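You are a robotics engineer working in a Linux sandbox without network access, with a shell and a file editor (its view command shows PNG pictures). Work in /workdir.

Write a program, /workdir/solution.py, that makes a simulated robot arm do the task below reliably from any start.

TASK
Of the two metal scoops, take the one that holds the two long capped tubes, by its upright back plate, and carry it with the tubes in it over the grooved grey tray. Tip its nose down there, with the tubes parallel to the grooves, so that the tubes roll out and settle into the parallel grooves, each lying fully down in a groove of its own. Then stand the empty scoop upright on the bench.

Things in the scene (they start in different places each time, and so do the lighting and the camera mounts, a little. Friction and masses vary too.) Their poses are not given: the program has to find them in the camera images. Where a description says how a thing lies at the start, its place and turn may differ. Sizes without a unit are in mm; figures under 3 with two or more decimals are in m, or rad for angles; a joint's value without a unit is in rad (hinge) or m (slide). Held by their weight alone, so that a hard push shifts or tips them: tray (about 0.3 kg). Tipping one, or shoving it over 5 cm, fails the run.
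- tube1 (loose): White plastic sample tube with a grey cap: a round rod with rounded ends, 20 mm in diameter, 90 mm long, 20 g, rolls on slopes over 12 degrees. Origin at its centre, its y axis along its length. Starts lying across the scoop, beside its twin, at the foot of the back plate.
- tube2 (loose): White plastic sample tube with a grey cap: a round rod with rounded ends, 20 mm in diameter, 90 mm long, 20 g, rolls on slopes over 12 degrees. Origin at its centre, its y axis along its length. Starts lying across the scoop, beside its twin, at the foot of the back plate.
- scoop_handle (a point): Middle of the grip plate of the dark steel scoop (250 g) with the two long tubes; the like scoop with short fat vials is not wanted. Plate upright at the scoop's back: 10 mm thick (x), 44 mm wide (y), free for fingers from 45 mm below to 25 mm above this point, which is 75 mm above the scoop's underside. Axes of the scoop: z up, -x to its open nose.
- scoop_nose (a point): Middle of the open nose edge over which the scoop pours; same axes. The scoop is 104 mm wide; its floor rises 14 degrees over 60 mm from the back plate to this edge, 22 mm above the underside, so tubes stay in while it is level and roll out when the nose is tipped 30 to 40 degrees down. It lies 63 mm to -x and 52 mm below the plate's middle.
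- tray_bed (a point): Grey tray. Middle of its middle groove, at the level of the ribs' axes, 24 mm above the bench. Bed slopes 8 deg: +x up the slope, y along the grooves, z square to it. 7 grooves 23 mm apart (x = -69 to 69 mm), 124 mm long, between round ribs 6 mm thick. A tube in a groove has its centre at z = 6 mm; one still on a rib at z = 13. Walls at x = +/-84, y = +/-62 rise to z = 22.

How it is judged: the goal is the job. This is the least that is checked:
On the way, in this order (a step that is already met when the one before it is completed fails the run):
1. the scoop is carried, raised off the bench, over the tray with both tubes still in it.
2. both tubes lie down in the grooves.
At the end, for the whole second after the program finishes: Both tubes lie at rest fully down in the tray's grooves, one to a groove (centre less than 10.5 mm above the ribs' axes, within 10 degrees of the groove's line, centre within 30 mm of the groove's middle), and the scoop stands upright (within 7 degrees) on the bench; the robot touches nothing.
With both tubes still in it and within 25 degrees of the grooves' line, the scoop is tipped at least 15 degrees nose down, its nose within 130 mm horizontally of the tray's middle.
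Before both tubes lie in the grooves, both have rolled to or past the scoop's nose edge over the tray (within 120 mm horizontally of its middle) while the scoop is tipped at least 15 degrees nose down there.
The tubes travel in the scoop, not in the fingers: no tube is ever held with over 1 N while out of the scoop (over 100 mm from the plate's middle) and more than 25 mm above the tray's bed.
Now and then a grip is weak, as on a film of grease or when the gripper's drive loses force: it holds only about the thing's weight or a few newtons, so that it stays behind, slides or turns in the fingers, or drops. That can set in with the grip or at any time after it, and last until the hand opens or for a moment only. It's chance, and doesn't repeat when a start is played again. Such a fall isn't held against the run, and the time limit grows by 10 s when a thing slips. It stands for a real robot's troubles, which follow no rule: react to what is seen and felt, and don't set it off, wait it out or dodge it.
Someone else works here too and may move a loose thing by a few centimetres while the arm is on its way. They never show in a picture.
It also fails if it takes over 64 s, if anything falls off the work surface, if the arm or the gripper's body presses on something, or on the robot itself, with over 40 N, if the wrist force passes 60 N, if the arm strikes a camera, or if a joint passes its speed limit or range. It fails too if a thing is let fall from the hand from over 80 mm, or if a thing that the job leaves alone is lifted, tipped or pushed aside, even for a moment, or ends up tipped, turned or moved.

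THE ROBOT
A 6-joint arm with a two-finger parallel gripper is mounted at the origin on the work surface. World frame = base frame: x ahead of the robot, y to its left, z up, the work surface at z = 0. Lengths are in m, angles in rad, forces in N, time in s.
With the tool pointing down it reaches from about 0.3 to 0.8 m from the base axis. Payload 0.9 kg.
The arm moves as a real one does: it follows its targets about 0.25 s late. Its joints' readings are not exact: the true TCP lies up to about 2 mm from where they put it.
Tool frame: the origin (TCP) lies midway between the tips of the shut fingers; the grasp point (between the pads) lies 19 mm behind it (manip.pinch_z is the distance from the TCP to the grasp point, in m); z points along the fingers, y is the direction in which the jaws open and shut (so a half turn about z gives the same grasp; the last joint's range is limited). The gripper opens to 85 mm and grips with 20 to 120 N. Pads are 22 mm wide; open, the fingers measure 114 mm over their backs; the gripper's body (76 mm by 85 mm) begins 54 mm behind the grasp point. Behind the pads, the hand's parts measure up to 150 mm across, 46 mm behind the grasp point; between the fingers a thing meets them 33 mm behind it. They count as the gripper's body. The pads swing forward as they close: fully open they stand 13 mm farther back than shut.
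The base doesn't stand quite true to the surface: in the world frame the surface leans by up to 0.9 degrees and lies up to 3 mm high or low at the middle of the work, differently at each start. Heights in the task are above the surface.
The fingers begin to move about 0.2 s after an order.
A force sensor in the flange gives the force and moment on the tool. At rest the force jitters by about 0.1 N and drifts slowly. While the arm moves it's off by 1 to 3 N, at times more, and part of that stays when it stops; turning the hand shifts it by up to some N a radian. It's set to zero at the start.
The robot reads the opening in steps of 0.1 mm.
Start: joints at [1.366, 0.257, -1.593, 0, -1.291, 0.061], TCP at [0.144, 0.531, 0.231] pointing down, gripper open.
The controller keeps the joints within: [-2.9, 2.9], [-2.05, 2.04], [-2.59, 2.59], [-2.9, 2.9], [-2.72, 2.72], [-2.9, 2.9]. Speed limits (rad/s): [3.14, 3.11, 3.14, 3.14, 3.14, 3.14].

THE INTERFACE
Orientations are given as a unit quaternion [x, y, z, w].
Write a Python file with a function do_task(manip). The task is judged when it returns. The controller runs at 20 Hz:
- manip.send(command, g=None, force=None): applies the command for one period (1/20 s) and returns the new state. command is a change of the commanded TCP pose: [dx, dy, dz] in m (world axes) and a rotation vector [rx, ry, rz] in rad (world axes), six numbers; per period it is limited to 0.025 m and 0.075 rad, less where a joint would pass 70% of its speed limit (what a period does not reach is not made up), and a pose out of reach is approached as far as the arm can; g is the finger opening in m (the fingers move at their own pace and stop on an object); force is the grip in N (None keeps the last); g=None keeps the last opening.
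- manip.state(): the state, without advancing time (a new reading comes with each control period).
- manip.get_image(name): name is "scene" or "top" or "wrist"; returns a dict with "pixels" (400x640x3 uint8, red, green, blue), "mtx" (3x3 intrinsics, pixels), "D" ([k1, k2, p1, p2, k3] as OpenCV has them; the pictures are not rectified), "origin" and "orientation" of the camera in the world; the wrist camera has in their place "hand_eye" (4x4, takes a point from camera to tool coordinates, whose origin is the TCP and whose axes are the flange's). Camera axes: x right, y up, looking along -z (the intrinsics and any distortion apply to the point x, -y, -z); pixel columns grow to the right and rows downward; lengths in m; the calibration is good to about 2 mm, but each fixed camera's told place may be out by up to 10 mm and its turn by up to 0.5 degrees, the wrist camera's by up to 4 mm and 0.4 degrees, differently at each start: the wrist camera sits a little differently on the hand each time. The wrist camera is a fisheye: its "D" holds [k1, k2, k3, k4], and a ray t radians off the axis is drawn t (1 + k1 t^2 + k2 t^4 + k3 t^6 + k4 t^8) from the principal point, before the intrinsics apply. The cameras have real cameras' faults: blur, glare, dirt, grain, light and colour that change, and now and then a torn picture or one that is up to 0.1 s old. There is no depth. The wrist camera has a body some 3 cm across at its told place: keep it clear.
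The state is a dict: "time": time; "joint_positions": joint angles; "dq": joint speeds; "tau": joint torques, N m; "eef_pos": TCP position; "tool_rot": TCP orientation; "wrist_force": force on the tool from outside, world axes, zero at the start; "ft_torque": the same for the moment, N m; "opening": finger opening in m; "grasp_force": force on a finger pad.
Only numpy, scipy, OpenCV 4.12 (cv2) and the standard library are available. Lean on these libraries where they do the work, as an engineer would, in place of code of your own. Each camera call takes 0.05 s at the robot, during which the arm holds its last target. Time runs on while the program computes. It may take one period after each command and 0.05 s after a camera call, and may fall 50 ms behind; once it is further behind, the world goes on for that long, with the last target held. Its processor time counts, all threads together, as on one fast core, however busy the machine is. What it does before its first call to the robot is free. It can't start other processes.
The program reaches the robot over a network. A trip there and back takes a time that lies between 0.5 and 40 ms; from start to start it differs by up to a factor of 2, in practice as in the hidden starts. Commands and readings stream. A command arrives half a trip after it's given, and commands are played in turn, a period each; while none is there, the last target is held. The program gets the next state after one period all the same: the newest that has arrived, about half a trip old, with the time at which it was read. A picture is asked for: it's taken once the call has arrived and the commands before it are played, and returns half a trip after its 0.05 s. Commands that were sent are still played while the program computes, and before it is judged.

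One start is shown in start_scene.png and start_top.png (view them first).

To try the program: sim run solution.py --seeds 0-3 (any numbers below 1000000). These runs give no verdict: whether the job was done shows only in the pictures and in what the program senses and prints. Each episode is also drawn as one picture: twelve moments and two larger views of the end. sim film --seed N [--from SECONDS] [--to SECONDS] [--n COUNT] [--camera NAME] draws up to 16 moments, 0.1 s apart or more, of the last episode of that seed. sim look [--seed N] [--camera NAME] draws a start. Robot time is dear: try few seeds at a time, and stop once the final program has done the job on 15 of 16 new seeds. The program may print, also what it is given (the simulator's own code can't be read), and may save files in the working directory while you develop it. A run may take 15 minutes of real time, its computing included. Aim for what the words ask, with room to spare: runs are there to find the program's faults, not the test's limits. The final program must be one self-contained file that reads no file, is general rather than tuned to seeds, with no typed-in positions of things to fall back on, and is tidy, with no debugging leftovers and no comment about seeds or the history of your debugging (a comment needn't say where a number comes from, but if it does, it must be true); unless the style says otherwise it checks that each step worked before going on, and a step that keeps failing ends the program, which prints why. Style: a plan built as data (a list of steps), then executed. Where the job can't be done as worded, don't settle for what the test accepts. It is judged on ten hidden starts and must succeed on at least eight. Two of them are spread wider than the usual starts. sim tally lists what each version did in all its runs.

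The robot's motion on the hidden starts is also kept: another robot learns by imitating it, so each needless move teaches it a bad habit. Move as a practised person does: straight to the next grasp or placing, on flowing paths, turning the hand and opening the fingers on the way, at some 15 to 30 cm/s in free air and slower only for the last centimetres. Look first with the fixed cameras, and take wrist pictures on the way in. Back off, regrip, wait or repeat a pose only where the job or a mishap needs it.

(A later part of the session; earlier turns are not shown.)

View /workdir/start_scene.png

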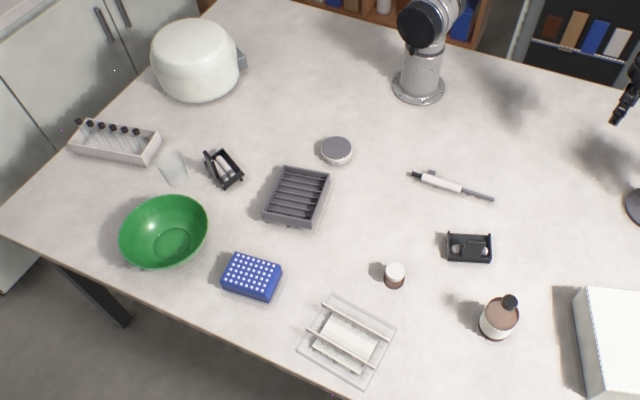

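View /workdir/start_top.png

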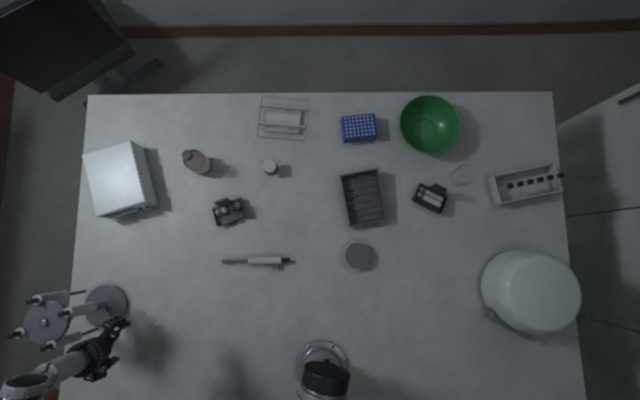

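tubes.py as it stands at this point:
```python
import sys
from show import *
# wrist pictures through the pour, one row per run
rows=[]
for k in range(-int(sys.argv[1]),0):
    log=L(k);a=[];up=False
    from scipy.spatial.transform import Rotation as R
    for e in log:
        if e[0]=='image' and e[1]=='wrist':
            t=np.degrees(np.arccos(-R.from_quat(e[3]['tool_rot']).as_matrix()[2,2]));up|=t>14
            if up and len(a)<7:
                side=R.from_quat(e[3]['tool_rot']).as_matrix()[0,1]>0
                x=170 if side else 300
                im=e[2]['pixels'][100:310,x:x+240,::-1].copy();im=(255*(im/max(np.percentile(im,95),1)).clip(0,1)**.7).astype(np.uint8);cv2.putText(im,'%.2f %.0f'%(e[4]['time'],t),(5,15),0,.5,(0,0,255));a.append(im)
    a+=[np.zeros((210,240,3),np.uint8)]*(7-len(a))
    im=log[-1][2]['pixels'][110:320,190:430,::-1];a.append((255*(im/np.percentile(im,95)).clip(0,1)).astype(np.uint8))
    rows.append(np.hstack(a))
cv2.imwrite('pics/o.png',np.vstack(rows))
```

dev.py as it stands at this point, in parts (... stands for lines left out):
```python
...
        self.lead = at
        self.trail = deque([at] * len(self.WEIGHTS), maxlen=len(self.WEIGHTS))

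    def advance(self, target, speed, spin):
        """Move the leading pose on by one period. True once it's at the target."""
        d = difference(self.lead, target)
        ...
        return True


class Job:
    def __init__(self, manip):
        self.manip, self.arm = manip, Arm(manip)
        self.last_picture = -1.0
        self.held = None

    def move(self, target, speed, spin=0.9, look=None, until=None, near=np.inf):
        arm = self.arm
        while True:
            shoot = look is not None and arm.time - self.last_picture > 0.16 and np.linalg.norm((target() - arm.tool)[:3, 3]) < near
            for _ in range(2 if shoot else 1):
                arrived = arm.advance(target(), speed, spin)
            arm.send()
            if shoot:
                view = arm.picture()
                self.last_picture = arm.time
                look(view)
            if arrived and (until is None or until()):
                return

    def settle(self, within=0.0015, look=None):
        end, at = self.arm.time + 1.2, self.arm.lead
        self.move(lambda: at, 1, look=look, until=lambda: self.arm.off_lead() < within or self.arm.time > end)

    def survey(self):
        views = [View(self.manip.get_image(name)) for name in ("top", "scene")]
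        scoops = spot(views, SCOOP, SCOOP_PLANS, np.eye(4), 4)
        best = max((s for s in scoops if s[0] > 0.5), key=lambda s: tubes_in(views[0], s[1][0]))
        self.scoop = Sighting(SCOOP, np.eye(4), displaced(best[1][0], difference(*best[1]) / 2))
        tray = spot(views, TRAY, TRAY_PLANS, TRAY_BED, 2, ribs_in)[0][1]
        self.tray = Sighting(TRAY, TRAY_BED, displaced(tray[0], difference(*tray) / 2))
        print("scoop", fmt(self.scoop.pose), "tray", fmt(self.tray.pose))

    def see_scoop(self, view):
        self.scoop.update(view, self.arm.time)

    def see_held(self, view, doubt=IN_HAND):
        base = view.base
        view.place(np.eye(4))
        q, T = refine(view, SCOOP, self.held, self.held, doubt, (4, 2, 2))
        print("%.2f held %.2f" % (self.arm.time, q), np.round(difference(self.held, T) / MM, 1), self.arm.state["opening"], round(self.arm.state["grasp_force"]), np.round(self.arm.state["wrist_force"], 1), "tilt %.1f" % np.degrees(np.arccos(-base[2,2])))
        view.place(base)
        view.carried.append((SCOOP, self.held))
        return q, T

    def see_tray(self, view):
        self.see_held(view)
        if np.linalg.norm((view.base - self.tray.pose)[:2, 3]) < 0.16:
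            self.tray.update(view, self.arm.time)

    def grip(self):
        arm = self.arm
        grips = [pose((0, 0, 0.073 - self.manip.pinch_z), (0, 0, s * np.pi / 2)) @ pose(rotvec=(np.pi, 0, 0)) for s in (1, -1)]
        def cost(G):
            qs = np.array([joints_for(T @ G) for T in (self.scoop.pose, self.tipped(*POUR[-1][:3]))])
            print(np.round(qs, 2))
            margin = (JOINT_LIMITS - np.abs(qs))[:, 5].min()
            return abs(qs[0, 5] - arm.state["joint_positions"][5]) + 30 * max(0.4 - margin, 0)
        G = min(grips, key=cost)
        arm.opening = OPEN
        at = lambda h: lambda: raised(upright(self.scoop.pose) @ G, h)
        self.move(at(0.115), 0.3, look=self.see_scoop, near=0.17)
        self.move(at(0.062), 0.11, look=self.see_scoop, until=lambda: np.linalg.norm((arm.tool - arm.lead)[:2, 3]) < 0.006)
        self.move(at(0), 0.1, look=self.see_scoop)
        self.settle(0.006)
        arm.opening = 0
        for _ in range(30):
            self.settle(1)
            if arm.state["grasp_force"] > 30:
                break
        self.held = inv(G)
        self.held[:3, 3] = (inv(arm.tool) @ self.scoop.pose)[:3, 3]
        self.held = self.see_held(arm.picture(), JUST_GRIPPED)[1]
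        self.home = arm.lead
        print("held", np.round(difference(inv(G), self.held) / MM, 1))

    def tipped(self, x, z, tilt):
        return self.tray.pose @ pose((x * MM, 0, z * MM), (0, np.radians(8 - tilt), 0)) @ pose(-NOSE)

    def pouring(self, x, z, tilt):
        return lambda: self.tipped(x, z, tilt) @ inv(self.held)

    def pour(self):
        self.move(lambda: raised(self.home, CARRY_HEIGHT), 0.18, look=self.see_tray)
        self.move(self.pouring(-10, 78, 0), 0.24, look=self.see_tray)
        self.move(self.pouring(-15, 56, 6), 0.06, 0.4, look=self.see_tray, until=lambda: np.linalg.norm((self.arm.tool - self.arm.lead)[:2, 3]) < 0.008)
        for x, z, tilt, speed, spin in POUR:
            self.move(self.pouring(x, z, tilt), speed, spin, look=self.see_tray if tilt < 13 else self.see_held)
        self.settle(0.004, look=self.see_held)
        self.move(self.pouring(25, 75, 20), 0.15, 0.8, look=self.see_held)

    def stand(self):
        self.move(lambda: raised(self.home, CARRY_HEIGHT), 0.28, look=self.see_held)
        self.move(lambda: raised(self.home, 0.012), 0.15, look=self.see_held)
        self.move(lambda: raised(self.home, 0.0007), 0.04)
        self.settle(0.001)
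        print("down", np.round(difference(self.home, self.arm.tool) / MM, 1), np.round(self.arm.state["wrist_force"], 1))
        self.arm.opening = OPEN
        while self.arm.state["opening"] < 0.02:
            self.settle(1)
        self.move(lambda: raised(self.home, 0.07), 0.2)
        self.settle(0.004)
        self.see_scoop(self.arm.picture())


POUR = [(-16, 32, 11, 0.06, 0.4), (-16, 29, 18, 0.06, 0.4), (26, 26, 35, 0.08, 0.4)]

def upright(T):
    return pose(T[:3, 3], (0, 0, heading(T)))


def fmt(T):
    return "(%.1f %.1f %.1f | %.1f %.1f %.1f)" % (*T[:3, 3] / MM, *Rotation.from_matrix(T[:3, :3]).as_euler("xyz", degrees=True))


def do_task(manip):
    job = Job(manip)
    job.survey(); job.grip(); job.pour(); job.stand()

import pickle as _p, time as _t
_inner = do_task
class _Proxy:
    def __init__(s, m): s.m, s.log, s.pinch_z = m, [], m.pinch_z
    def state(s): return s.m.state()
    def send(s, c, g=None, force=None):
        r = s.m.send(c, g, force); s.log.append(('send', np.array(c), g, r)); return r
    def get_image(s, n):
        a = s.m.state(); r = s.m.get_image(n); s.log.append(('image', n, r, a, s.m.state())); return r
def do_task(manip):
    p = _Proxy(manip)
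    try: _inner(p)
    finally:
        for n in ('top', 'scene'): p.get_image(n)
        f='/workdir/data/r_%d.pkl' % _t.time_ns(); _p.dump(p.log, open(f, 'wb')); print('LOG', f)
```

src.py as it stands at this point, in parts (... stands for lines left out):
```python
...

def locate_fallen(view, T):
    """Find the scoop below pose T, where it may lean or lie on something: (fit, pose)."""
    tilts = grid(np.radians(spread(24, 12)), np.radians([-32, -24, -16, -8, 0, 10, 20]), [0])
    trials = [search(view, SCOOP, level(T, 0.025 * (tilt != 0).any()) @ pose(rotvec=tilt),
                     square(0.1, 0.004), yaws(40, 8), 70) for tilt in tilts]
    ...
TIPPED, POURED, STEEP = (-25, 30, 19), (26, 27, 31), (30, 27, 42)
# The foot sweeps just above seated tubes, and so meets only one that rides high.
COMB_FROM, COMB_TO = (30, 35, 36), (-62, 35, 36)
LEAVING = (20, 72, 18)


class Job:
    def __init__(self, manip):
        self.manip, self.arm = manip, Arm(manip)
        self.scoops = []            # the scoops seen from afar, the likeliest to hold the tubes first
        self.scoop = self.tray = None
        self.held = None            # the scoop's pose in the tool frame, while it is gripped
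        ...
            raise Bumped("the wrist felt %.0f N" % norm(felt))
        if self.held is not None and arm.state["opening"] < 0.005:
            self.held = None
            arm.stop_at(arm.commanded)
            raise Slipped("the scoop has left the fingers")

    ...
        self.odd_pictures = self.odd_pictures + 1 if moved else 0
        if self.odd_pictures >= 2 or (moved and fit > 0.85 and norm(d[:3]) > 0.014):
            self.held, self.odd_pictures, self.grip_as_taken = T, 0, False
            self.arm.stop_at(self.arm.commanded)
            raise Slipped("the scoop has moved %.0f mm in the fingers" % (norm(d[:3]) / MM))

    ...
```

```bash
cd /workdir; python3 - <<'E'
s=open('src.py').read()
s=s[:s.index("class Job:")]+'''class Job:
    def __init__(self, manip):
        self.manip, self.arm = manip, Arm(manip)
        self.scoop = self.tray = None
        self.other_scoops = []      # seen from afar, in case the first holds the wrong things
        self.held = None            # the scoop's pose in the tool frame, while it is gripped
        self.last_felt = None       # the scoop's pose when the pads last felt it
        self.home = None            # where the scoop stood when it was first taken
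        self.first_grip = True      # it still sits in the fingers as it did there
        self.weak = self.poured = self.seated = self.standing = False
        self.clearance = 0.0        # added over the tray after a bump, in mm
        self.last_picture, self.odd_pictures = -np.inf, 0

    # -- moving

    def move(self, target, speed, spin=0.9, look=None, near=np.inf, until=None, patience=1.5, bump=BUMP):
        """Head for target(), which may change on the way. Within near of it, pass wrist pictures to
        look. At its end wait for until(), if given, and return whether that came true."""
        arm, deadline = self.arm, np.inf
        while True:
            shoot = look and arm.time - self.last_picture > 0.16 and apart(target(), arm.tool) < near
            for _ in range(2 if shoot else 1):      # a picture takes a period too
                arrived = arm.advance(target(), speed, spin)
            arm.send()
            self.feel(bump)
            if shoot:
                view, self.last_picture = arm.picture(), arm.time
                look(view)
            if arrived:
                if until is None or until():
                    return True
                deadline = min(deadline, arm.time + patience)
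            if arm.time > deadline:
                return False

    def stay(self, until, **how):
        at = self.arm.lead
        return self.move(lambda: at, 0.1, until=until, **how)

    def settle(self, within, **how):
        return self.stay(lambda: self.arm.behind() < within, **how)

    def in_line(self, target, sighting, within):
        """The hand is straight above its target, which a calm picture has just confirmed."""
        return lambda: self.arm.time - sighting.seen_at < 0.45 and apart(self.arm.tool, target()) < within

    def holding(self, scoop):
        return lambda: scoop @ inv(self.held)

    def over_tray(self, x, z, tilt):
        nose = np.array([x, 0, z + self.clearance]) * MM
        return self.tray.pose @ pose(nose, (0, np.radians(TRAY_SLOPE - tilt), 0)) @ pose(-NOSE)

    def pouring(self, place):
        return lambda: self.over_tray(*place) @ inv(self.held)

    def at_tray(self):
        return apart(self.arm.tool, self.tray.pose) < 0.11

    # -- feeling and watching

    def feel(self, bump):
        arm = self.arm
        felt, opening, squeeze = arm.felt(), arm.state["opening"], arm.state["grasp_force"]
        if (felt[2] if bump == TOUCH else norm(felt)) > bump:
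            arm.stop_at(arm.tool)
            raise Bumped("the wrist felt %.0f N" % norm(felt))
        if self.held is None:
            return
        if opening < 0.006:
            self.held = None
            arm.stop_at(arm.commanded)
            raise Slipped("the scoop has left the fingers")
        if squeeze > 0.5:
            self.last_felt = arm.tool @ self.held
        if squeeze < GRIP_FORCE / 4 and not self.weak:
            self.weak, self.first_grip = True, False
            arm.brake()
            raise Slipped("the grip has gone weak")

    def fit_held(self, view, doubt=IN_HAND, shifts=SLIDES, turns=SWINGS):
        """The scoop in the tool frame: (fit, pose). It is searched for if it is not where it was."""
        placed = view.base, view.velocity
        view.place(np.eye(4))
        fit, T = refine(view, SCOOP, self.held, self.held, doubt, (3, 2))
        if fit < 0.7:
            _, P = search(view, SCOOP, self.held, shifts, turns)
            other, P = refine(view, SCOOP, P, P, doubt, (3, 2))
            if other > fit + 0.15:
                fit, T = other, P
        view.place(*placed)
        view.carried.append((SCOOP, T))
        return fit, T

    def watch_grip(self, view):
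        fit, T = self.fit_held(view)
        d = difference(self.held, T)
        print("%.2f held %.2f" % (self.arm.time, fit), np.round(d / MM, 1), self.arm.state["opening"], round(self.arm.state["grasp_force"]), np.round(self.arm.state["wrist_force"], 1), "tilt %.1f" % lean(view.base @ self.held))  # DBG
        moved = fit > 0.7 and (norm(d[:3]) > 0.008 or norm(d[3:]) > 0.08)
        self.odd_pictures = self.odd_pictures + 1 if moved else 0
        if self.odd_pictures >= 2 or (moved and fit > 0.85 and norm(d[:3]) > 0.014):
            self.held, self.odd_pictures, self.first_grip = T, 0, False
            self.arm.brake()
            raise Slipped("the scoop has moved %.0f mm in the fingers" % (norm(d[:3]) / MM))

    def watch_tray(self, view):
        self.watch_grip(view)
        if apart(view.base, self.tray.pose) < 0.16:
            self.tray.update(view, self.arm.time)

    def tubes_seated(self):
        for _ in range(2):
            view = self.arm.picture()
            self.watch_grip(view)
            if two_grooves_filled(view, refine(view, TRAY, self.tray.pose, self.tray.pose, STANDING / 5, (4, 2))[1]):
                return True
            self.settle(0.001)
        return False

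    def choose_grasp(self):
        """Of the two grasps across the plate, the nearer one that leaves the last joint room to pour."""
        def cost(grasp):
            twists = [joints_for(T @ grasp)[5] for T in (self.scoop.pose, self.over_tray(*STEEP))]
            room = JOINT_LIMITS[5] - np.abs(twists).max()
            return abs(twists[0] - self.arm.joints[5]) + 30 * max(0.3 - room, 0)

        at = (0, 0, GRIP_HEIGHT - self.manip.pinch_z)
        return min((pose(at, (0, 0, side * np.pi / 2)) @ DOWN for side in (1, -1)), key=cost)

    # -- the steps of the plan

    def survey(self):
        views = [View(self.manip.get_image(name)) for name in ("top", "scene")]
        tray = spot(views, TRAY, TRAY_KERNELS, 2, TRAY_BED, ribs_in)[0]
        scoops = [s for s in spot(views, SCOOP, SCOOP_KERNELS, 4) if s.score > 0.5 and apart(s.pose, tray.pose) > 0.09]
        if not scoops or tray.score < 0.42:
            raise Failed("the fixed cameras do not show both a scoop and the tray")
        wanted, *self.other_scoops = sorted(scoops, key=lambda s: -s.score - tubes_in(views[0], s.top_pose))
        self.scoop, self.tray = Sighting(SCOOP, wanted.pose), Sighting(TRAY, tray.pose)
        print("scoop", fmt(self.scoop.pose), "tray", fmt(self.tray.pose))  # DBG

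    def grip(self):
        arm, grasp, tubes = self.arm, self.choose_grasp(), []

        def above(height):
            return lambda: self.scoop.pose @ raised(grasp, height)

        def look(view):
            if self.scoop.update(view, arm.time):
                tubes.append(tubes_in(view, self.scoop.pose))

        arm.opening, hover, poised = OPEN, above(0.115), above(0.06)
        dq = joints_for(hover()) - arm.joints
        turn = dq[0] - dq[5]    # as the last joint's range allows, which may be the long way round
        if abs(turn) > 2:
            halfway = displaced(arm.lead, np.r_[(hover() - arm.lead)[:3, 3], 0, 0, turn] / 2)
            self.move(lambda: halfway, 0.3, 1.0)
        if abs(turn) > 0.5 or apart(arm.lead, hover()) > 0.04:
            self.move(hover, 0.3, 1.0, look=look, near=0.15)
        if not self.move(poised, 0.12, look=look, until=self.in_line(poised, self.scoop, 0.007)):
            self.scoop.update(arm.picture(), arm.time, span=0.11, turn=45)
            raise Failed("the wrist camera has lost the scoop")
        print("tubes", np.round(tubes, 2))  # DBG
        if np.median(tubes or [0]) > 0.1:
            self.poured = False
        elif self.home is None:
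            if self.other_scoops:
                self.scoop = Sighting(SCOOP, self.other_scoops.pop(0).pose)
            raise Failed("this scoop does not hold the two long tubes")
        self.move(above(0), 0.1, look=look)
        self.settle(0.008)
        self.close_on_plate(grasp)

    def close_on_plate(self, grasp):
        arm = self.arm
        arm.opening = 0
        self.stay(lambda: arm.state["grasp_force"] > 0.7 * GRIP_FORCE and arm.state["opening"] < 0.012, bump=40)
        if not (0.007 < arm.state["opening"] < 0.012 and arm.state["grasp_force"] > GRIP_FORCE / 2):
            raise Failed("the fingers have no firm hold of the plate")
        self.held = inv(grasp)
        self.held[:3, 3] = (inv(arm.tool) @ self.scoop.pose)[:3, 3]
        offsets = grid(spread(0.04, 0.001), spread(0.006, 0.001), [0])
        fit, T = self.fit_held(arm.picture(), JUST_GRIPPED, offsets, np.zeros((1, 3)))
        print("gripped %.2f" % fit, np.round(difference(self.held, T) / MM, 1), np.round(difference(inv(grasp), self.held) / MM, 1))  # DBG
        if fit > 0.6:
            if abs(T[0, 3] - self.held[0, 3]) > 0.008:
                raise Failed("the plate is off the middle of the pads")
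            self.held[1, 3] = T[1, 3]       # closing has centred the plate between the pads
        self.first_grip, self.weak, self.standing, self.odd_pictures = self.home is None, False, False, 0
        if self.home is None:
            self.home = arm.tool @ self.held
        arm.forces.clear()

    def lift(self):
        scoop = self.arm.lead @ self.held
        if scoop[2, 3] < CARRY_HEIGHT - 0.005:
            self.move(self.holding(level(scoop, CARRY_HEIGHT)), 0.18, 0.5, look=self.watch_grip, bump=25)

    def carry(self):
        if self.arm.lead[2, 3] > self.pouring(ENTERING)()[2, 3] or not self.at_tray():
            self.move(self.pouring(ABOVE), 0.24, look=self.watch_tray)
        entering = self.pouring(ENTERING)
        if not self.move(entering, 0.06, 0.4, look=self.watch_tray, until=self.in_line(entering, self.tray, 0.006)):
            view = self.arm.picture()
            self.watch_grip(view)
            self.tray.update(view, self.arm.time, span=0.11, turn=45)
            raise Failed("the wrist camera has lost the tray")

    def pour(self):
        if self.poured:     # tubes lie in the tray already: keep above them
            self.move(self.pouring(COMB_FROM), 0.06, 0.4, look=self.watch_grip)
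        else:
            self.move(self.pouring(LOW), 0.06, 0.4, look=self.watch_tray)
            self.move(self.pouring(TIPPED), 0.06, 0.4, look=self.watch_grip)
            self.poured = True
        self.move(self.pouring(POURED), 0.1, 0.4)
        self.settle(0.005)

    def seat(self):
        """Check the tubes. If need be tip further, for one that has stuck, and then comb the tray."""
        remedies = [[STEEP], [COMB_FROM, COMB_TO, COMB_FROM], [COMB_TO, COMB_FROM]]
        while not self.tubes_seated():
            if not remedies:
                raise Failed("the tubes do not both lie in grooves")
            print("not seated", remedies[0])  # DBG
            for place in remedies.pop(0):
                self.move(self.pouring(place), 0.07, 0.4, look=self.watch_grip)
            self.settle(0.002)
        self.seated = True

    def stand(self):
        arm = self.arm
        if self.at_tray():
            self.move(self.pouring(LEAVING), 0.15, 0.8, look=self.watch_grip)
        if apart(arm.lead @ self.held, self.home) > 0.02:
            self.move(self.holding(raised(self.home, CARRY_HEIGHT)), 0.28, look=self.watch_grip)
        try:
            if (arm.lead @ self.held)[2, 3] > self.home[2, 3] + 0.012:
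                self.move(self.holding(raised(self.home, 0.012)), 0.16, look=self.watch_grip)
            if self.first_grip:
                self.move(self.holding(self.home), 0.04)
                self.settle(0.001, bump=TOUCH)
            else:
                self.settle(0.003)
                self.move(self.holding(raised(self.home, -0.008)), 0.015, bump=TOUCH)
                self.settle(0.001, bump=TOUCH)
        except Bumped:
            if (arm.tool @ self.held)[2, 3] > self.home[2, 3] + 0.02:
                raise
        print("down", np.round(difference(self.home, arm.tool @ self.held) / MM, 1), np.round(arm.state["wrist_force"], 1))  # DBG
        self.scoop = Sighting(SCOOP, self.home)

    def let_go(self):
        """Open the fingers and draw them back until they are clear of the plate."""
        arm = self.arm
        self.held, arm.opening = None, OPEN
        if not self.stay(lambda: arm.state["opening"] > 0.024, bump=np.inf):
            raise Failed("the fingers do not open")
        arm.forces.clear()
        rise = np.clip((self.scoop.pose[2, 3] + 0.125 - arm.lead[2, 3]), 0.0, 0.07)
        clear = arm.lead @ pose((0, 0, -rise))
        self.move(lambda: clear, 0.2, bump=40)

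    def check_standing(self):
        self.settle(0.01)
        if not any(self.scoop.update(self.arm.picture(), self.arm.time) for _ in range(3)):
            raise Slipped("the scoop does not stand where it was put")
        self.standing = True

    # -- the steps after a mishap

    def steady(self):
        """Come to rest and see how the scoop now sits in the fingers."""
        self.settle(0.004, bump=25)
        fit, T = self.fit_held(self.arm.picture())
        print("steady %.2f" % fit, np.round(difference(self.held, T) / MM, 1))  # DBG
        if fit > 0.7:
            self.held = T
        elif self.arm.state["grasp_force"] < 0.5:
            self.held = None
            raise Slipped("the scoop has left the fingers")

    def find_fallen(self):
        arm, self.scoop = self.arm, Sighting(SCOOP, self.last_felt)
        self.let_go()
        overhead = level(self.last_felt, 0.19)[:3, 3]
        overhead = pose(overhead, (0, 0, heading(arm.lead))) @ DOWN @ pose((-0.02, 0, 0))
        self.move(lambda: overhead, 0.2)
        self.settle(0.002)
        fit, T = locate_fallen(arm.picture(), self.last_felt)
        print("fallen %.2f" % fit, fmt(T), "felt", fmt(self.last_felt))  # DBG
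        if fit < 0.72:
            raise Failed("the fallen scoop is not to be seen on its feet")
        self.standing = lean(T) < 4 and abs(T[2, 3] - self.home[2, 3]) < 0.012
        self.scoop = Sighting(SCOOP, T, STANDING if self.standing else FALLEN)


# ---------------------------------------------------------------- the plan

Step = namedtuple("Step", "name action tries")

SURVEY = Step("find the scoop and the tray", Job.survey, 3)
GRIP = Step("grip the scoop by its plate", Job.grip, 4)
LIFT = Step("lift the scoop", Job.lift, 4)
CARRY = Step("carry it over the tray", Job.carry, 4)
POUR = Step("tip the tubes out", Job.pour, 3)
SEAT = Step("see each tube into a groove", Job.seat, 2)
STAND = Step("stand the scoop on the bench", Job.stand, 4)
LET_GO = Step("let go", Job.let_go, 2)
CHECK = Step("see that the scoop stands", Job.check_standing, 2)
STEADY = Step("steady the scoop", Job.steady, 4)
FIND = Step("find the fallen scoop", Job.find_fallen, 2)

PLAN = [SURVEY, GRIP, LIFT, CARRY, POUR, SEAT, STAND, LET_GO, CHECK]


def replan(job, step, why):
    """The steps that finish the job after this one has failed."""
    rest = PLAN[PLAN.index(STAND if job.seated else CARRY):]
    if step is SURVEY:
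        return PLAN
    if step is GRIP:
        return [LET_GO, GRIP, LIFT] + rest
    if job.held is None:
        return [FIND, GRIP, LIFT] + rest
    if not isinstance(why, Slipped):
        return [STEADY, LIFT] + rest
    if job.seated or job.at_tray():
        return [STEADY] + rest
    return [STEADY, STAND, LET_GO, GRIP, LIFT] + rest


def do_task(manip):
    job, steps, failures, giving_up = Job(manip), deque(PLAN), Counter(), False
    while steps and not (job.seated and job.standing):
        step = steps.popleft()
        try:
            step.action(job)
        except Failed as why:
            failures[step] += 1
            print("%.1f s: could not %s: %s" % (job.arm.time, step.name, why))
            if isinstance(why, Bumped) and job.at_tray():
                job.clearance += 3
            if giving_up:
                break
            if failures[step] < step.tries:
                steps = deque(replan(job, step, why))
            else:
                print("Giving up: the step '%s' keeps failing." % step.name)
                steps, giving_up = deque([] if job.held is None else [STAND, LET_GO]), True
    if job.seated and job.standing:
        print("Done: the tubes lie in the grooves and the scoop stands on the bench.")
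'''
s=s.replace('''    def advance(self, target''','''    def brake(self):
        """Give up the present leg, and come smoothly to rest."""
        self.lead = self.commanded
        self.trail.extend([self.lead] * len(self.trail))

    def advance(self, target''') if False else s.replace("arm.brake()","arm.stop_at(arm.commanded)").replace("self.arm.stop_at(arm.commanded)","self.arm.stop_at(self.arm.commanded)")
s=s.replace('''LEAVING = (20, 72, 18)
''','''LEAVING = (20, 72, 18)

DOWN = pose(rotvec=(np.pi, 0, 0))
# How the scoop can move between the pads, in the tool frame.
SLIDES = grid(spread(0.02, 0.002), [0], np.arange(-0.02, 0.046, 0.002))
SWINGS = grid([0], np.radians(spread(16, 8)), [0])
''')
s=s.replace('''    tilts = grid(np.radians(spread(24''','''    fit, upright = locate(view, SCOOP, level(T, 0), level(T, 0), STANDING, 0.1, 40)
    if fit > 0.88:
        return fit, upright
    tilts = grid(np.radians(spread(24''')
open('src.py','w').write(s)
E
cat >> wrap.py <<'E'
def fmt(T):
    return "(%.1f %.1f %.1f | %.1f %.1f %.1f)" % (*T[:3, 3] / MM, *Rotation.from_matrix(T[:3, :3]).as_euler("xyz", degrees=True))
E
cat > build.sh <<'E'
cat src.py wrap.py > dev.py; grep -v '# DBG' src.py > solution.py
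E
sh build.sh; sim run dev.py --seeds 3-6 > out.txt; cut -c1-150 out.txt; python3 tubes.py 4
```

View /workdir/pics/o.png

```text
seed 3: ran (18.12 s, 1.06 s of it while the program computed)
  peaks (forces smoothed over 0.04 s; joint_speed as a share of its limit): {'wrist_N': 4.97, 'joint_speed': 0.29}; upsets: ['tray was moved 25 mm at 
  printed:
    scoop (585.4 -253.4 -0.1 | 0.0 -0.0 -17.2) tray (511.4 -10.0 23.9 | 0.0 -8.0 2.9)
    4.03 scoop 0.62 v0.29 (584.5 -254.1 -5.4 | -0.0 -0.0 -20.1) tool (523.1 -139.3 181.3 | -179.7 -0.1 -81.3)
    4.33 scoop 0.90 v0.23 (582.9 -247.5 -3.8 | -0.0 -0.9 -16.2) tool (562.9 -210.5 175.3 | -179.7 -0.1 -97.6)
    4.64 scoop 0.84 v0.11 (582.0 -246.9 -2.6 | 0.1 -0.0 -16.1) tool (580.8 -246.3 156.6 | -179.9 -0.0 -105.8)
    tubes [1.36 1.4 ]
    4.94 scoop 0.84 v0.09 (581.2 -246.5 -5.9 | 0.3 -0.3 -16.5) tool (583.7 -249.3 125.9 | -179.4 -0.1 -106.6)
    5.25 scoop 0.81 v0.09 (586.0 -248.8 6.4 | 0.1 -0.1 -16.3) tool (581.5 -248.6 100.6 | -179.3 -0.1 -106.4)
    gripped 0.80 [-0.8  0.4 -0.   0.1 -0.3 -1.4] [ 1.5 -4.3  1.1  0.   0.   0. ]
    6.35 held 0.77 [ -0.7  -0.   -3.    0.  -12.6  -0.2] 0.009504 43 [-1.9 -2.2  4.4] tilt 0.4
    6.66 held 0.76 [ -0.7  -0.   -3.2   0.  -12.4  -0.2] 0.009504 42 [-2.7 -1.3 -5.4] tilt 0.3
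    6.96 held 0.84 [ -0.2  -0.  -10.7   0.  -12.6  -0.1] 0.009504 42 [-2.  -2.1 -4.3] tilt 0.3
    7.26 held 0.64 [ 0.7 -0.   0.4  0.  -3.9 -0.3] 0.009504 42 [-1.6 -4.4 -4. ] tilt 0.4
    7.57 held 0.68 [ 0.7 -0.  -0.3  0.  -7.2 -0.4] 0.009504 42 [-1.  -4.2 -4. ] tilt 0.1
    7.87 held 0.66 [ 0.7 -0.  -0.7  0.  -7.6 -0.4] 0.009504 42 [-2.2 -5.2 -2.3] tilt 0.1
    7.87 tray 0.24 v0.23 (516.3 -16.0 23.9 | 0.0 -8.0 -4.0) tool (556.9 -92.1 131.5 | 179.9 -0.0 -94.0)
    8.17 held 0.66 [ -0.7  -0.   -5.    0.  -13.3  -0.1] 0.009504 42 [-1.5 -3.4 -3.6] tilt 0.4
    8.17 tray 0.57 v0.13 (494.0 -11.4 20.0 | 0.2 -8.0 0.0) tool (546.0 -29.7 130.0 | -179.6 -0.0 -88.9)
    8.47 held 0.67 [ -0.6   0.   -6.1   0.  -13.2  -0.1] 0.009504 42 [-2.  -2.9 -3.2] tilt 3.6
    8.47 tray 0.70 v0.04 (493.1 7.5 20.4 | 0.1 -8.0 2.5) tool (538.5 -9.2 121.7 | -176.4 -0.0 -87.3)
    8.78 held 0.67 [ -0.6   0.   -5.9   0.  -13.5  -0.1] 0.009504 42 [-2.  -2.3 -3.4] tilt 5.6
    8.78 tray 0.72 v0.01 (493.1 8.2 20.3 | 0.2 -8.0 2.3) tool (535.5 -7.5 116.3 | -174.4 -0.0 -87.1)
    9.10 held 0.67 [ -0.6   0.   -5.7   0.  -13.4  -0.1] 0.009504 42 [-1.1 -2.5 -3.5] tilt 6.0
    9.10 tray 0.86 v0.00 (492.6 11.6 20.2 | 0.0 -8.1 3.2) tool (535.2 -7.0 115.4 | -174.0 -0.0 -87.1)
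    9.41 held 0.76 [ -0.7  -0.   -4.1   0.  -13.2  -0.2] 0.009504 42 [-1.5 -3.6 -3.7] tilt 6.0
    9.41 tray 0.86 v0.03 (492.7 11.6 20.3 | 0.1 -8.1 3.1) tool (532.2 -4.1 114.8 | -174.0 -0.0 -87.2)
    9.66 held 0.66 [ -0.6   0.   -5.6   0.  -12.8  -0.1] 0.009504 42 [-1.7 -3.  -3.3] tilt 6.0
    9.66 tray 0.79 v0.05 (492.8 12.1 20.6 | 0.4 -8.0 3.0) tool (524.7 4.1 113.5 | -174.0 0.0 -87.2)
    9.7 s: could not carry it over the tray: the wrist camera has lost the tray
    steady 0.70 [ -0.5   0.   -5.7   0.  -14.   -0.2]
    10.07 held 0.73 [ -0.5  -0.   -5.3   0.  -13.8  -0.2] 0.009504 42 [-1.4 -2.2 -3.9] tilt 6.1
    10.38 held 0.74 [ -0.3   0.1  -8.6   0.  -12.9   0. ] 0.009504 42 [-2.5 -1.9 -4.6] tilt 5.5
    10.38 tray 0.86 v0.05 (493.0 11.0 20.5 | -0.2 -8.0 3.1) tool (515.4 13.8 113.8 | -174.5 0.0 -86.8)
    10.68 held 0.67 [ -0.5   0.1  -6.8   0.  -13.3  -0. ] 0.009504 42 [-3.2 -3.4 -6. ] tilt 2.5
    10.68 tray 0.86 v0.01 (493.0 10.9 20.1 | -0.2 -8.1 3.1) tool (521.0 14.6 124.0 | -177.5 -0.1 -86.8)
    10.98 held 0.82 [ 11.    0.  -10.8   0.  -10.7  -0.4] 0.009504 42 [-1.1 -3.4 -3.4] tilt 4.4
    10.98 tray 0.86 v0.04 (493.0 10.9 20.4 | -0.2 -8.1 3.1) tool (518.6 14.7 113.9 | -175.6 0.1 -87.0)
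    11.28 held 0.70 [ -0.6   0.   -4.3   0.  -12.7  -0.2] 0.009504 42 [-1.9 -3.2 -4.6] tilt 8.8
    12.49 held 0.65 [ -0.7   0.   -3.5   0.  -11.2  -0.2] 0.009504 43 [-1.8 -2.5 -4.1] tilt 30.2
    grooves [-0.89  0.06  0.13 -0.64 -2.3  -2.3  -2.3 ]
    12.59 held 0.67 [ -0.7   0.   -3.7   0.  -11.9  -0.2] 0.009504 43 [-1.9 -2.  -4.7] tilt 30.6
    12.90 held 0.66 [ -0.7   0.   -3.6   0.  -11.5  -0.2] 0.009504 43 [-1.1 -2.3 -5.2] tilt 29.8
    13.20 held 0.67 [ -0.6   0.   -5.1   0.  -13.6  -0.2] 0.009504 43 [-2.6 -0.6 -3.4] tilt 22.9
    13.50 held 0.67 [ -0.7   0.   -5.9   0.  -14.   -0.2] 0.009504 43 [-0.8  0.7 -3.4] tilt 15.2
    13.81 held 0.68 [ -0.5   0.   -6.7   0.  -15.   -0.2] 0.009504 43 [-3.4 -4.1 -2.5] tilt 9.3
    14.11 held 0.67 [ -0.5   0.   -6.5   0.  -13.8  -0.1] 0.009504 43 [-4.  -1.9 -2.3] tilt 3.9
    down [ 0.2  0.2  0.8 -1.2  0.1  0. ] [-2.  -2.9 -2.8]
    16.71 scoop 0.84 v0.05 (585.7 -248.7 9.5 | 0.3 -0.4 -16.4) tool (582.1 -246.4 112.8 | -179.5 0.1 -106.4)
    Done: the tubes lie in the grooves and the scoop stands on the bench.
    LOG /workdir/data/r_1799215893971830224.pkl
seed 4: ran (16.34 s, 0.95 s of it while the program computed)
  peaks (forces smoothed over 0.04 s; joint_speed as a share of its limit): {'wrist_N': 7.02, 'joint_speed': 0.34}
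  printed:
    scoop (525.1 -244.3 -0.1 | 0.0 -0.0 -24.3) tray (511.4 90.9 24.0 | -0.0 -8.0 -14.4)
    3.77 scoop 0.98 v0.32 (537.0 -243.0 -4.8 | 0.1 -0.1 -24.0) tool (472.5 -134.7 180.9 | 179.8 -0.0 67.0)
    4.08 scoop 0.91 v0.19 (539.0 -248.4 -2.8 | 0.0 -0.2 -24.1) tool (509.3 -209.8 172.3 | 179.7 -0.0 66.1)
    4.38 scoop 0.89 v0.10 (536.8 -242.5 -3.2 | 0.0 -0.1 -23.8) tool (524.9 -238.8 149.7 | 179.9 -0.0 65.9)
    tubes [0.95 0.85 1.12]
    4.69 scoop 0.88 v0.06 (535.2 -241.5 -0.3 | 0.1 0.0 -23.6) tool (533.0 -241.7 123.9 | 179.8 -0.1 65.9)
    5.00 scoop 0.91 v0.08 (535.0 -241.6 -0.4 | 0.1 0.1 -23.6) tool (536.2 -243.0 107.5 | 179.7 -0.1 66.0)
    gripped 0.89 [-0.8 -0.2 -0.1  1.2 -0.  -1.3] [-0.7 -0.4  1.1  0.   0.   0. ]
    6.15 held 0.92 [-0.8  0.1 -1.5  0.5 -1.6  0.1] 0.009504 42 [1.  1.  6.6] tilt 0.2
    6.46 held 0.90 [-0.9  0.2 -0.5  0.5 -3.2 -0. ] 0.009504 41 [ 0.1  0.9 -5.5] tilt 0.2
    6.76 held 0.91 [-0.9  0.2 -0.6  0.6 -4.2  0. ] 0.009504 41 [ 0.2  1.3 -4.3] tilt 0.3
    7.07 held 0.90 [ -0.9   0.3  -1.    0.8 -14.6  -0.1] 0.009504 41 [-0.4 -1.8 -2.3] tilt 0.4
    7.37 held 0.91 [ -0.9   0.3  -0.9   0.8 -14.5  -0.1] 0.009504 41 [ 0.8 -0.8 -3.2] tilt 0.1
    7.67 held 0.92 [ -1.    0.3  -1.    0.8 -15.7  -0.1] 0.009504 41 [ 1.3  1.1 -2.8] tilt 0.1
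    7.97 held 0.91 [ -1.    0.2  -0.9   0.7 -10.6  -0.2] 0.009504 41 [ 0.   0.7 -4.7] tilt 0.1
    7.97 tray 0.83 v0.24 (519.2 93.7 22.2 | -0.2 -7.7 -13.8) tool (543.9 -14.4 132.3 | -179.9 -0.1 72.8)
    8.28 held 0.87 [-0.8  0.2 -4.6  0.7 -4.7 -0.2] 0.009504 41 [-0.2  1.3 -3.3] tilt 0.2
    8.28 tray 0.89 v0.15 (519.6 94.2 22.8 | -0.2 -7.9 -13.8) tool (543.7 53.3 132.9 | 179.9 -0.2 74.8)
    8.57 held 0.77 [ -1.    0.1  -1.7   0.5 -11.1  -0.1] 0.009504 41 [-0.7 -0.2 -4.2] tilt 2.5
    8.57 tray 0.96 v0.07 (519.7 93.0 23.0 | -0.3 -7.9 -13.8) tool (546.8 80.2 122.7 | 177.5 0.1 75.8)
    8.89 held 0.83 [ -1.1   0.1  -0.8   0.5 -10.7  -0.2] 0.009504 41 [ 1.   0.5 -2.2] tilt 5.2
    8.89 tray 0.95 v0.01 (519.7 93.1 23.1 | -0.2 -8.0 -13.9) tool (547.1 84.6 115.1 | 174.8 0.2 76.1)
    9.16 held 0.83 [ -1.1   0.1  -0.8   0.6 -11.9  -0.3] 0.009504 41 [ 0.7  0.8 -1.8] tilt 6.7
    10.47 held 0.77 [ -1.4   0.3  -2.1   0.8 -16.7   0.1] 0.009504 43 [-0.4  0.2 -3.5] tilt 30.0
    grooves [-0.91  0.01  0.11 -0.62 -2.3  -2.3  -2.3 ]
    10.57 held 0.77 [ -1.4   0.3  -2.1   0.8 -16.7   0.1] 0.009504 43 [ 0.1  1.  -4.3] tilt 30.5
    10.87 held 0.77 [ -1.4   0.3  -2.    0.8 -16.4   0.1] 0.009504 43 [-1.   1.1 -4.7] tilt 29.8
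    11.18 held 0.81 [ -1.3   0.3  -1.6   0.9 -16.8   0. ] 0.009504 43 [ 0.7  1.3 -2.8] tilt 23.5
    11.47 held 0.79 [-0.8  0.2 -5.1  0.8 -8.2 -0.3] 0.009504 43 [ 2.   3.6 -4.8] tilt 15.8
    11.78 held 0.89 [ -1.    0.3  -1.3   0.8 -12.7  -0.2] 0.009504 43 [ 1.   1.1 -3.2] tilt 10.8
    12.08 held 0.90 [ -1.    0.3  -1.    0.9 -14.1  -0.2] 0.009504 43 [ 1.4  1.2 -2.8] tilt 6.1
    12.38 held 0.90 [ -1.    0.3  -0.8   0.9 -14.3  -0.1] 0.009504 43 [ 0.4 -1.2  0.6] tilt 2.0
    down [ 0.2  0.3  0.8  0.9 -0.7  0. ] [ 0.7  1.5 -2. ]
    14.89 scoop 0.90 v0.05 (535.9 -241.8 -1.3 | 0.2 0.2 -23.4) tool (536.2 -241.4 113.7 | 179.9 -0.3 66.5)
    Done: the tubes lie in the grooves and the scoop stands on the bench.
    LOG /workdir/data/r_1799215890922070937.pkl
seed 5: ran (14.01 s, 0.9 s of it while the program computed)
  peaks (forces smoothed over 0.04 s; joint_speed as a share of its limit): {'wrist_N': 4.81, 'joint_speed': 0.27}
  printed:
    scoop (472.6 210.0 -0.1 | 0.0 -0.0 -22.5) tray (585.1 67.3 23.9 | 0.0 -8.0 -7.5)
    2.42 scoop 0.94 v0.31 (477.1 213.4 -5.0 | 0.5 -0.3 -22.9) tool (386.7 295.3 188.3 | 179.9 -0.2 69.4)
    2.73 scoop 0.90 v0.21 (474.5 213.7 -5.7 | -0.1 0.0 -21.7) tool (445.0 236.7 174.0 | 179.9 -0.1 67.9)
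    3.04 scoop 0.93 v0.09 (475.3 214.0 -3.1 | 0.2 0.0 -21.8) tool (470.9 214.1 149.7 | 179.8 -0.2 67.4)
    tubes [0.67 1.44 1.51]
    3.35 scoop 0.94 v0.08 (474.9 213.9 -1.7 | 0.2 0.2 -21.7) tool (474.9 214.0 120.9 | 179.9 -0.1 67.9)
    3.66 scoop 0.94 v0.07 (474.9 213.6 -1.2 | 0.2 0.1 -21.7) tool (475.1 214.3 100.8 | 180.0 -0.1 68.2)
    gripped 0.83 [-0.5  0.6 -0.1  1.5 -0.2 -0.5] [-0.6 -0.   1.   0.   0.   0. ]
    4.83 held 0.91 [ -0.5   0.2  -1.9   0.7 -13.2   0.3] 0.009504 42 [ 0.8 -0.4  5.7] tilt 0.3
    5.13 held 0.90 [ -0.5   0.2  -1.6   0.7 -13.3   0.2] 0.009504 41 [ 1.5 -0.3 -4.3] tilt 0.2
    5.43 held 0.90 [ -0.5   0.2  -1.5   0.6 -13.1   0.2] 0.009504 41 [ 0.3 -0.5 -4.8] tilt 0.2
    5.74 held 0.91 [ -0.5   0.2  -1.3   0.6 -13.6   0.2] 0.009504 41 [-0.3  2.4 -3.3] tilt 0.3
    6.04 held 0.90 [-0.5  0.2 -0.7  0.3 -3.1  0.5] 0.009504 41 [ 1.8 -0.8 -4. ] tilt 0.4
    6.04 tray 0.89 v0.23 (587.2 72.0 21.7 | -0.1 -7.9 -7.5) tool (533.9 155.0 133.4 | 179.7 -0.3 74.0)
    6.35 held 0.86 [-0.5  0.1 -1.1  0.2 -9.2  0.5] 0.009504 41 [ 0.9 -1.7 -4.4] tilt 0.4
    6.35 tray 0.82 v0.21 (585.8 74.0 21.4 | 0.1 -8.0 -7.9) tool (582.3 104.9 133.7 | 179.7 -0.3 78.6)
    6.65 held 0.75 [-0.5  0.1 -1.4  0.2 -8.5  0.5] 0.009504 41 [ 2.3 -0.6 -1.9] tilt 2.3
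    6.65 tray 0.93 v0.07 (587.1 72.5 21.3 | -0.3 -8.0 -7.5) tool (613.9 74.2 127.0 | 177.7 -0.2 81.7)
    6.96 held 0.78 [ -0.7   0.1  -1.1   0.2 -14.    0.3] 0.009504 41 [ 0.1  0.3 -3.6] tilt 5.2
    6.96 tray 0.93 v0.02 (587.1 73.1 21.7 | 0.2 -8.0 -7.5) tool (614.4 69.1 115.2 | 174.8 -0.1 82.0)
    7.27 held 0.76 [ -0.6   0.1  -1.5   0.2 -12.9   0.3] 0.009504 41 [ 0.  -1.7 -3. ] tilt 7.6
    8.53 held 0.65 [  0.4   0.1  -7.4   0.1 -11.4   0.6] 0.009504 41 [-2.7 -0.2 -5. ] tilt 29.9
    grooves [-1.17  0.05  0.   -1.71 -2.3  -2.3  -2.3 ]
    8.62 held 0.66 [  0.4   0.1  -6.8   0.1 -11.8   0.6] 0.009504 41 [-3.   0.2 -4.9] tilt 30.5
    8.93 held 0.69 [  0.3   0.1  -5.7   0.2 -12.9   0.7] 0.009504 41 [-2.9  0.  -4.6] tilt 29.8
    9.23 held 0.72 [ -0.2   0.2  -1.6   0.3 -16.4   0.7] 0.009504 41 [-1.2 -2.  -3.5] tilt 22.8
    9.54 held 0.83 [-0.2  0.1 -0.4  0.1 -1.5  0.3] 0.009504 41 [-0.2 -1.2 -5.3] tilt 14.1
    9.84 held 0.83 [-0.4  0.1 -0.2  0.2 -2.5  0.3] 0.009504 41 [-0.7 -1.7 -2.3] tilt 7.5
    10.15 held 0.88 [ -0.5   0.2  -0.4   0.6 -14.6   0.1] 0.009504 41 [ 0.4 -0.3 -0.9] tilt 2.3
    down [ 0.2  0.4  0.8  1.1 -0.6  0. ] [ 1.5 -0.3 -3.1]
    12.60 scoop 0.93 v0.05 (476.5 213.7 -0.1 | 0.4 0.2 -21.8) tool (475.5 214.5 113.3 | 180.0 -0.4 68.3)
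    Done: the tubes lie in the grooves and the scoop stands on the bench.
    LOG /workdir/data/r_1799215888536647281.pkl
seed 6: ran (20.27 s, 0.75 s of it while the program computed)
  peaks (forces smoothed over 0.04 s; joint_speed as a share of its limit): {'wrist_N': 4.53, 'joint_speed': 0.55}
  printed:
    scoop (527.8 310.3 -0.1 | 0.0 -0.0 11.2) tray (612.8 41.9 23.9 | 0.0 -8.0 -3.5)
    2.29 scoop 0.97 v0.31 (530.7 307.7 -0.3 | 0.2 -0.2 11.0) tool (423.0 370.6 187.4 | -180.0 0.0 94.1)
    2.59 scoop 0.85 v0.21 (529.2 309.0 4.1 | 0.1 -0.1 11.3) tool (494.4 329.1 173.4 | -180.0 0.0 98.9)
    2.90 scoop 0.88 v0.10 (528.9 308.4 4.6 | 0.1 0.3 11.8) tool (523.8 312.3 146.8 | 179.8 -0.1 100.8)
    tubes [0.91 0.8  0.78]
    3.20 scoop 0.90 v0.05 (528.8 308.3 4.9 | 0.1 0.4 11.7) tool (527.4 310.8 121.7 | 179.8 -0.2 101.2)
    3.50 scoop 0.93 v0.06 (528.8 308.4 5.2 | 0.2 0.3 11.7) tool (527.8 310.2 108.9 | 179.9 -0.2 101.4)
    gripped 0.95 [-0.3  1.2 -0.  -0.1  0.3 -0.5] [-0.5 -0.3  1.1  0.   0.   0. ]
    4.61 held 0.95 [-0.2  0.  -0.2  0.1  4.6  0. ] 0.009504 43 [-2.3 -0.4  3.8] tilt 0.4
    4.91 held 0.93 [-0.2  0.1  0.7  0.3  5.3  0.1] 0.009648 26 [-1.5  1.2 -4. ] tilt 0.5
    5.22 held 0.94 [-0.   0.1  3.1  0.2  5.   0.1] 0.009504 45 [-4.4  1.9 -4.6] tilt 0.4
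    5.52 held 0.93 [-0.1  0.2  2.8  0.5 -0.3  0.1] 0.009504 45 [-2.5  1.7 -1.5] tilt 0.1
    5.82 held 0.93 [-0.1  0.2  2.7  0.5 -4.2 -0.1] 0.009504 45 [-3.8  0.9 -2.7] tilt 0.1
    6.12 held 0.94 [-0.   0.2  2.8  0.5 -4.3 -0.1] 0.009504 45 [-2.5  0.6 -2.1] tilt 0.4
    6.12 tray 0.00 v0.24 (612.8 41.9 23.9 | 0.0 -8.0 -3.5) tool (597.1 156.6 134.3 | 179.7 -0.2 93.0)
    6.42 held 0.74 [-0.1  0.1  3.2  0.1  3.8  0.3] 0.009504 45 [-0.6  3.  -2.4] tilt 0.4
    6.42 tray 0.87 v0.21 (610.4 40.6 20.7 | -0.1 -8.0 -3.8) tool (625.8 90.6 133.9 | 179.6 -0.2 89.3)
    6.72 held 0.80 [-0.   0.1  3.7  0.1  2.6  0.1] 0.009504 45 [-0.2  1.9 -3.3] tilt 2.2
    6.72 tray 0.91 v0.09 (607.2 41.5 15.8 | -0.6 -8.1 -3.9) tool (642.7 49.0 126.3 | 177.8 -0.1 86.9)
    7.03 held 0.83 [0.1 0.1 3.4 0.1 4.1 0. ] 0.009504 45 [-2.1  1.  -2.8] tilt 5.1
    7.03 tray 0.98 v0.03 (609.5 42.7 21.6 | -0.1 -8.0 -3.9) tool (638.9 41.2 114.9 | 174.9 0.1 86.3)
    7.30 held 0.85 [0.1 0.1 3.3 0.1 4.7 0.1] 0.009504 45 [-0.9  0.7 -1.5] tilt 6.0
    7.30 tray 0.97 v0.02 (612.1 42.7 28.1 | 0.1 -8.0 -3.9) tool (636.0 39.1 111.2 | 174.0 0.3 85.9)
    7.60 held 0.81 [ 0.1  0.   3.2 -0.   4.5 -0. ] 0.009504 45 [-1.2 -0.2 -3.2] tilt 8.2
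    8.80 held 0.80 [ 0.7 -0.  -3.6 -0.1 -2.5 -0.2] 0.009504 46 [-1.1  0.2 -2.9] tilt 30.3
    grooves [ 0.01 -0.73 -1.35 -1.29 -2.3  -2.3  -2.3 ]
    9.01 held 0.75 [ 0.3  0.1  1.   0.2 -2.8  0.2] 0.009504 46 [-0.4  0.6 -2.2] tilt 30.9
    grooves [-0.05 -0.88 -1.5  -1.41 -2.3  -2.3  -2.3 ]
    not seated [(30, 27, 42)]
    9.16 held 0.78 [ 0.3  0.1  1.2  0.2 -2.   0.2] 0.009504 46 [-0.7  0.1 -2.7] tilt 31.0
    9.46 held 0.77 [ 0.3  0.1  1.3  0.2 -2.1  0.2] 0.009504 46 [-0.7 -0.3 -2.9] tilt 31.6
    10.82 held 0.72 [ 0.2  0.1  1.3  0.2 -5.1  0.2] 0.009504 46 [-0.7  0.3 -1.8] tilt 42.0
    grooves [-0.46 -1.16 -1.53 -1.36 -1.3  -2.3  -2.3 ]
    11.02 held 0.71 [ 0.3  0.1  1.2  0.2 -4.3  0.2] 0.009504 46 [-1.4  0.2 -2.2] tilt 42.0
    grooves [-0.39 -1.12 -1.42 -1.29 -1.22 -2.3  -2.3 ]
    not seated [(30, 35, 36), (-62, 35, 36), (30, 35, 36)]
    11.17 held 0.72 [ 0.3  0.1  1.2  0.2 -4.6  0.2] 0.009504 46 [-0.3  0.1 -1.9] tilt 42.0
    11.47 held 0.72 [ 0.2  0.1  1.6  0.2 -3.7  0.2] 0.009504 46 [-0.7  0.5 -1.5] tilt 41.4
    11.78 held 0.74 [ 0.3  0.1  1.5  0.3 -4.   0.2] 0.009504 46 [ 0.4  0.1 -1.7] tilt 40.4
    12.07 held 0.80 [ 0.8 -0.1 -4.4 -0.1 -2.2 -0.4] 0.009504 46 [-0.7 -1.  -2.2] tilt 37.4
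    12.38 held 0.76 [ 1.  -0.1 -8.6 -0.2 -1.3 -0.3] 0.009504 46 [ 0.1 -0.2 -1.7] tilt 36.3
    12.68 held 0.70 [0.1 0.  1.2 0.  1.9 0.1] 0.009504 46 [-0.8 -0.5 -2.5] tilt 36.0
    12.98 held 0.89 [ 0.1  0.1  2.5  0.3 -0.5 -0.1] 0.009504 47 [-0.5 -0.2 -2.3] tilt 36.0
    13.29 held 0.92 [0.1 0.1 2.7 0.3 0.2 0.1] 0.009504 46 [-1.1 -1.  -3. ] tilt 36.1
    13.59 held 0.82 [0.2 0.1 0.3 0.  2.5 0.1] 0.009504 46 [-0.9  1.4 -2.3] tilt 36.1
    13.89 held 0.79 [0.2 0.1 1.7 0.1 4.9 0.3] 0.009504 46 [-0.4 -0.7 -2.4] tilt 36.0
    14.75 held 0.79 [ 0.2  0.1  1.4  0.2 -4.7  0.2] 0.009504 46 [-1.  -0.2 -2. ] tilt 36.0
    grooves [-0.24 -0.03 -1.27 -1.27 -1.24 -2.3  -2.3 ]
    14.85 held 0.78 [ 0.2  0.1  1.2  0.2 -4.7  0.2] 0.009504 46 [-0.9 -0.  -1.8] tilt 36.0
    15.15 held 0.83 [ 0.2  0.1  1.4  0.2 -5.   0.2] 0.009504 46 [-0.2  1.3 -2.9] tilt 35.0
    15.46 held 0.86 [ 0.2  0.1  1.3  0.2 -2.8  0.2] 0.009504 46 [-1.5 -0.3 -3.1] tilt 27.2
    15.76 held 0.85 [ 0.1  0.  -0.1 -0.1 -3.6  0.5] 0.009504 46 [-0.4 -1.8 -3.5] tilt 17.5
    16.06 held 0.93 [-0.   0.2  2.1  0.3 -2.1  0.1] 0.009504 46 [-2.6 -0.1 -2.3] tilt 11.7
    16.37 held 0.95 [-0.   0.2  2.2  0.4 -3.  -0.1] 0.009504 46 [-1.1 -1.  -3.4] tilt 6.6
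    16.67 held 0.95 [-0.1  0.2  2.4  0.4 -3.4 -0.1] 0.009504 46 [-1.1  0.1 -1.6] tilt 2.0
    down [ 0.4  0.5  2.2  1.4 -0.4 -0. ] [-2.9  0.1  2.4]
    18.87 scoop 0.87 v0.05 (530.7 309.8 7.4 | 0.5 0.3 12.0) tool (530.0 310.0 122.1 | -179.9 -0.5 101.8)
    Done: the tubes lie in the grooves and the scoop stands on the bench.
    LOG /workdir/data/r_1799215902480565009.pkl
seed 3 drawn, picture: /workdir/pics/film_26_3.png
seed 4 drawn, picture: /workdir/pics/film_26_4.png
seed 5 drawn, picture: /workdir/pics/film_26_5.png
seed 6 drawn, picture: /workdir/pics/film_26_6.png
4 run
```

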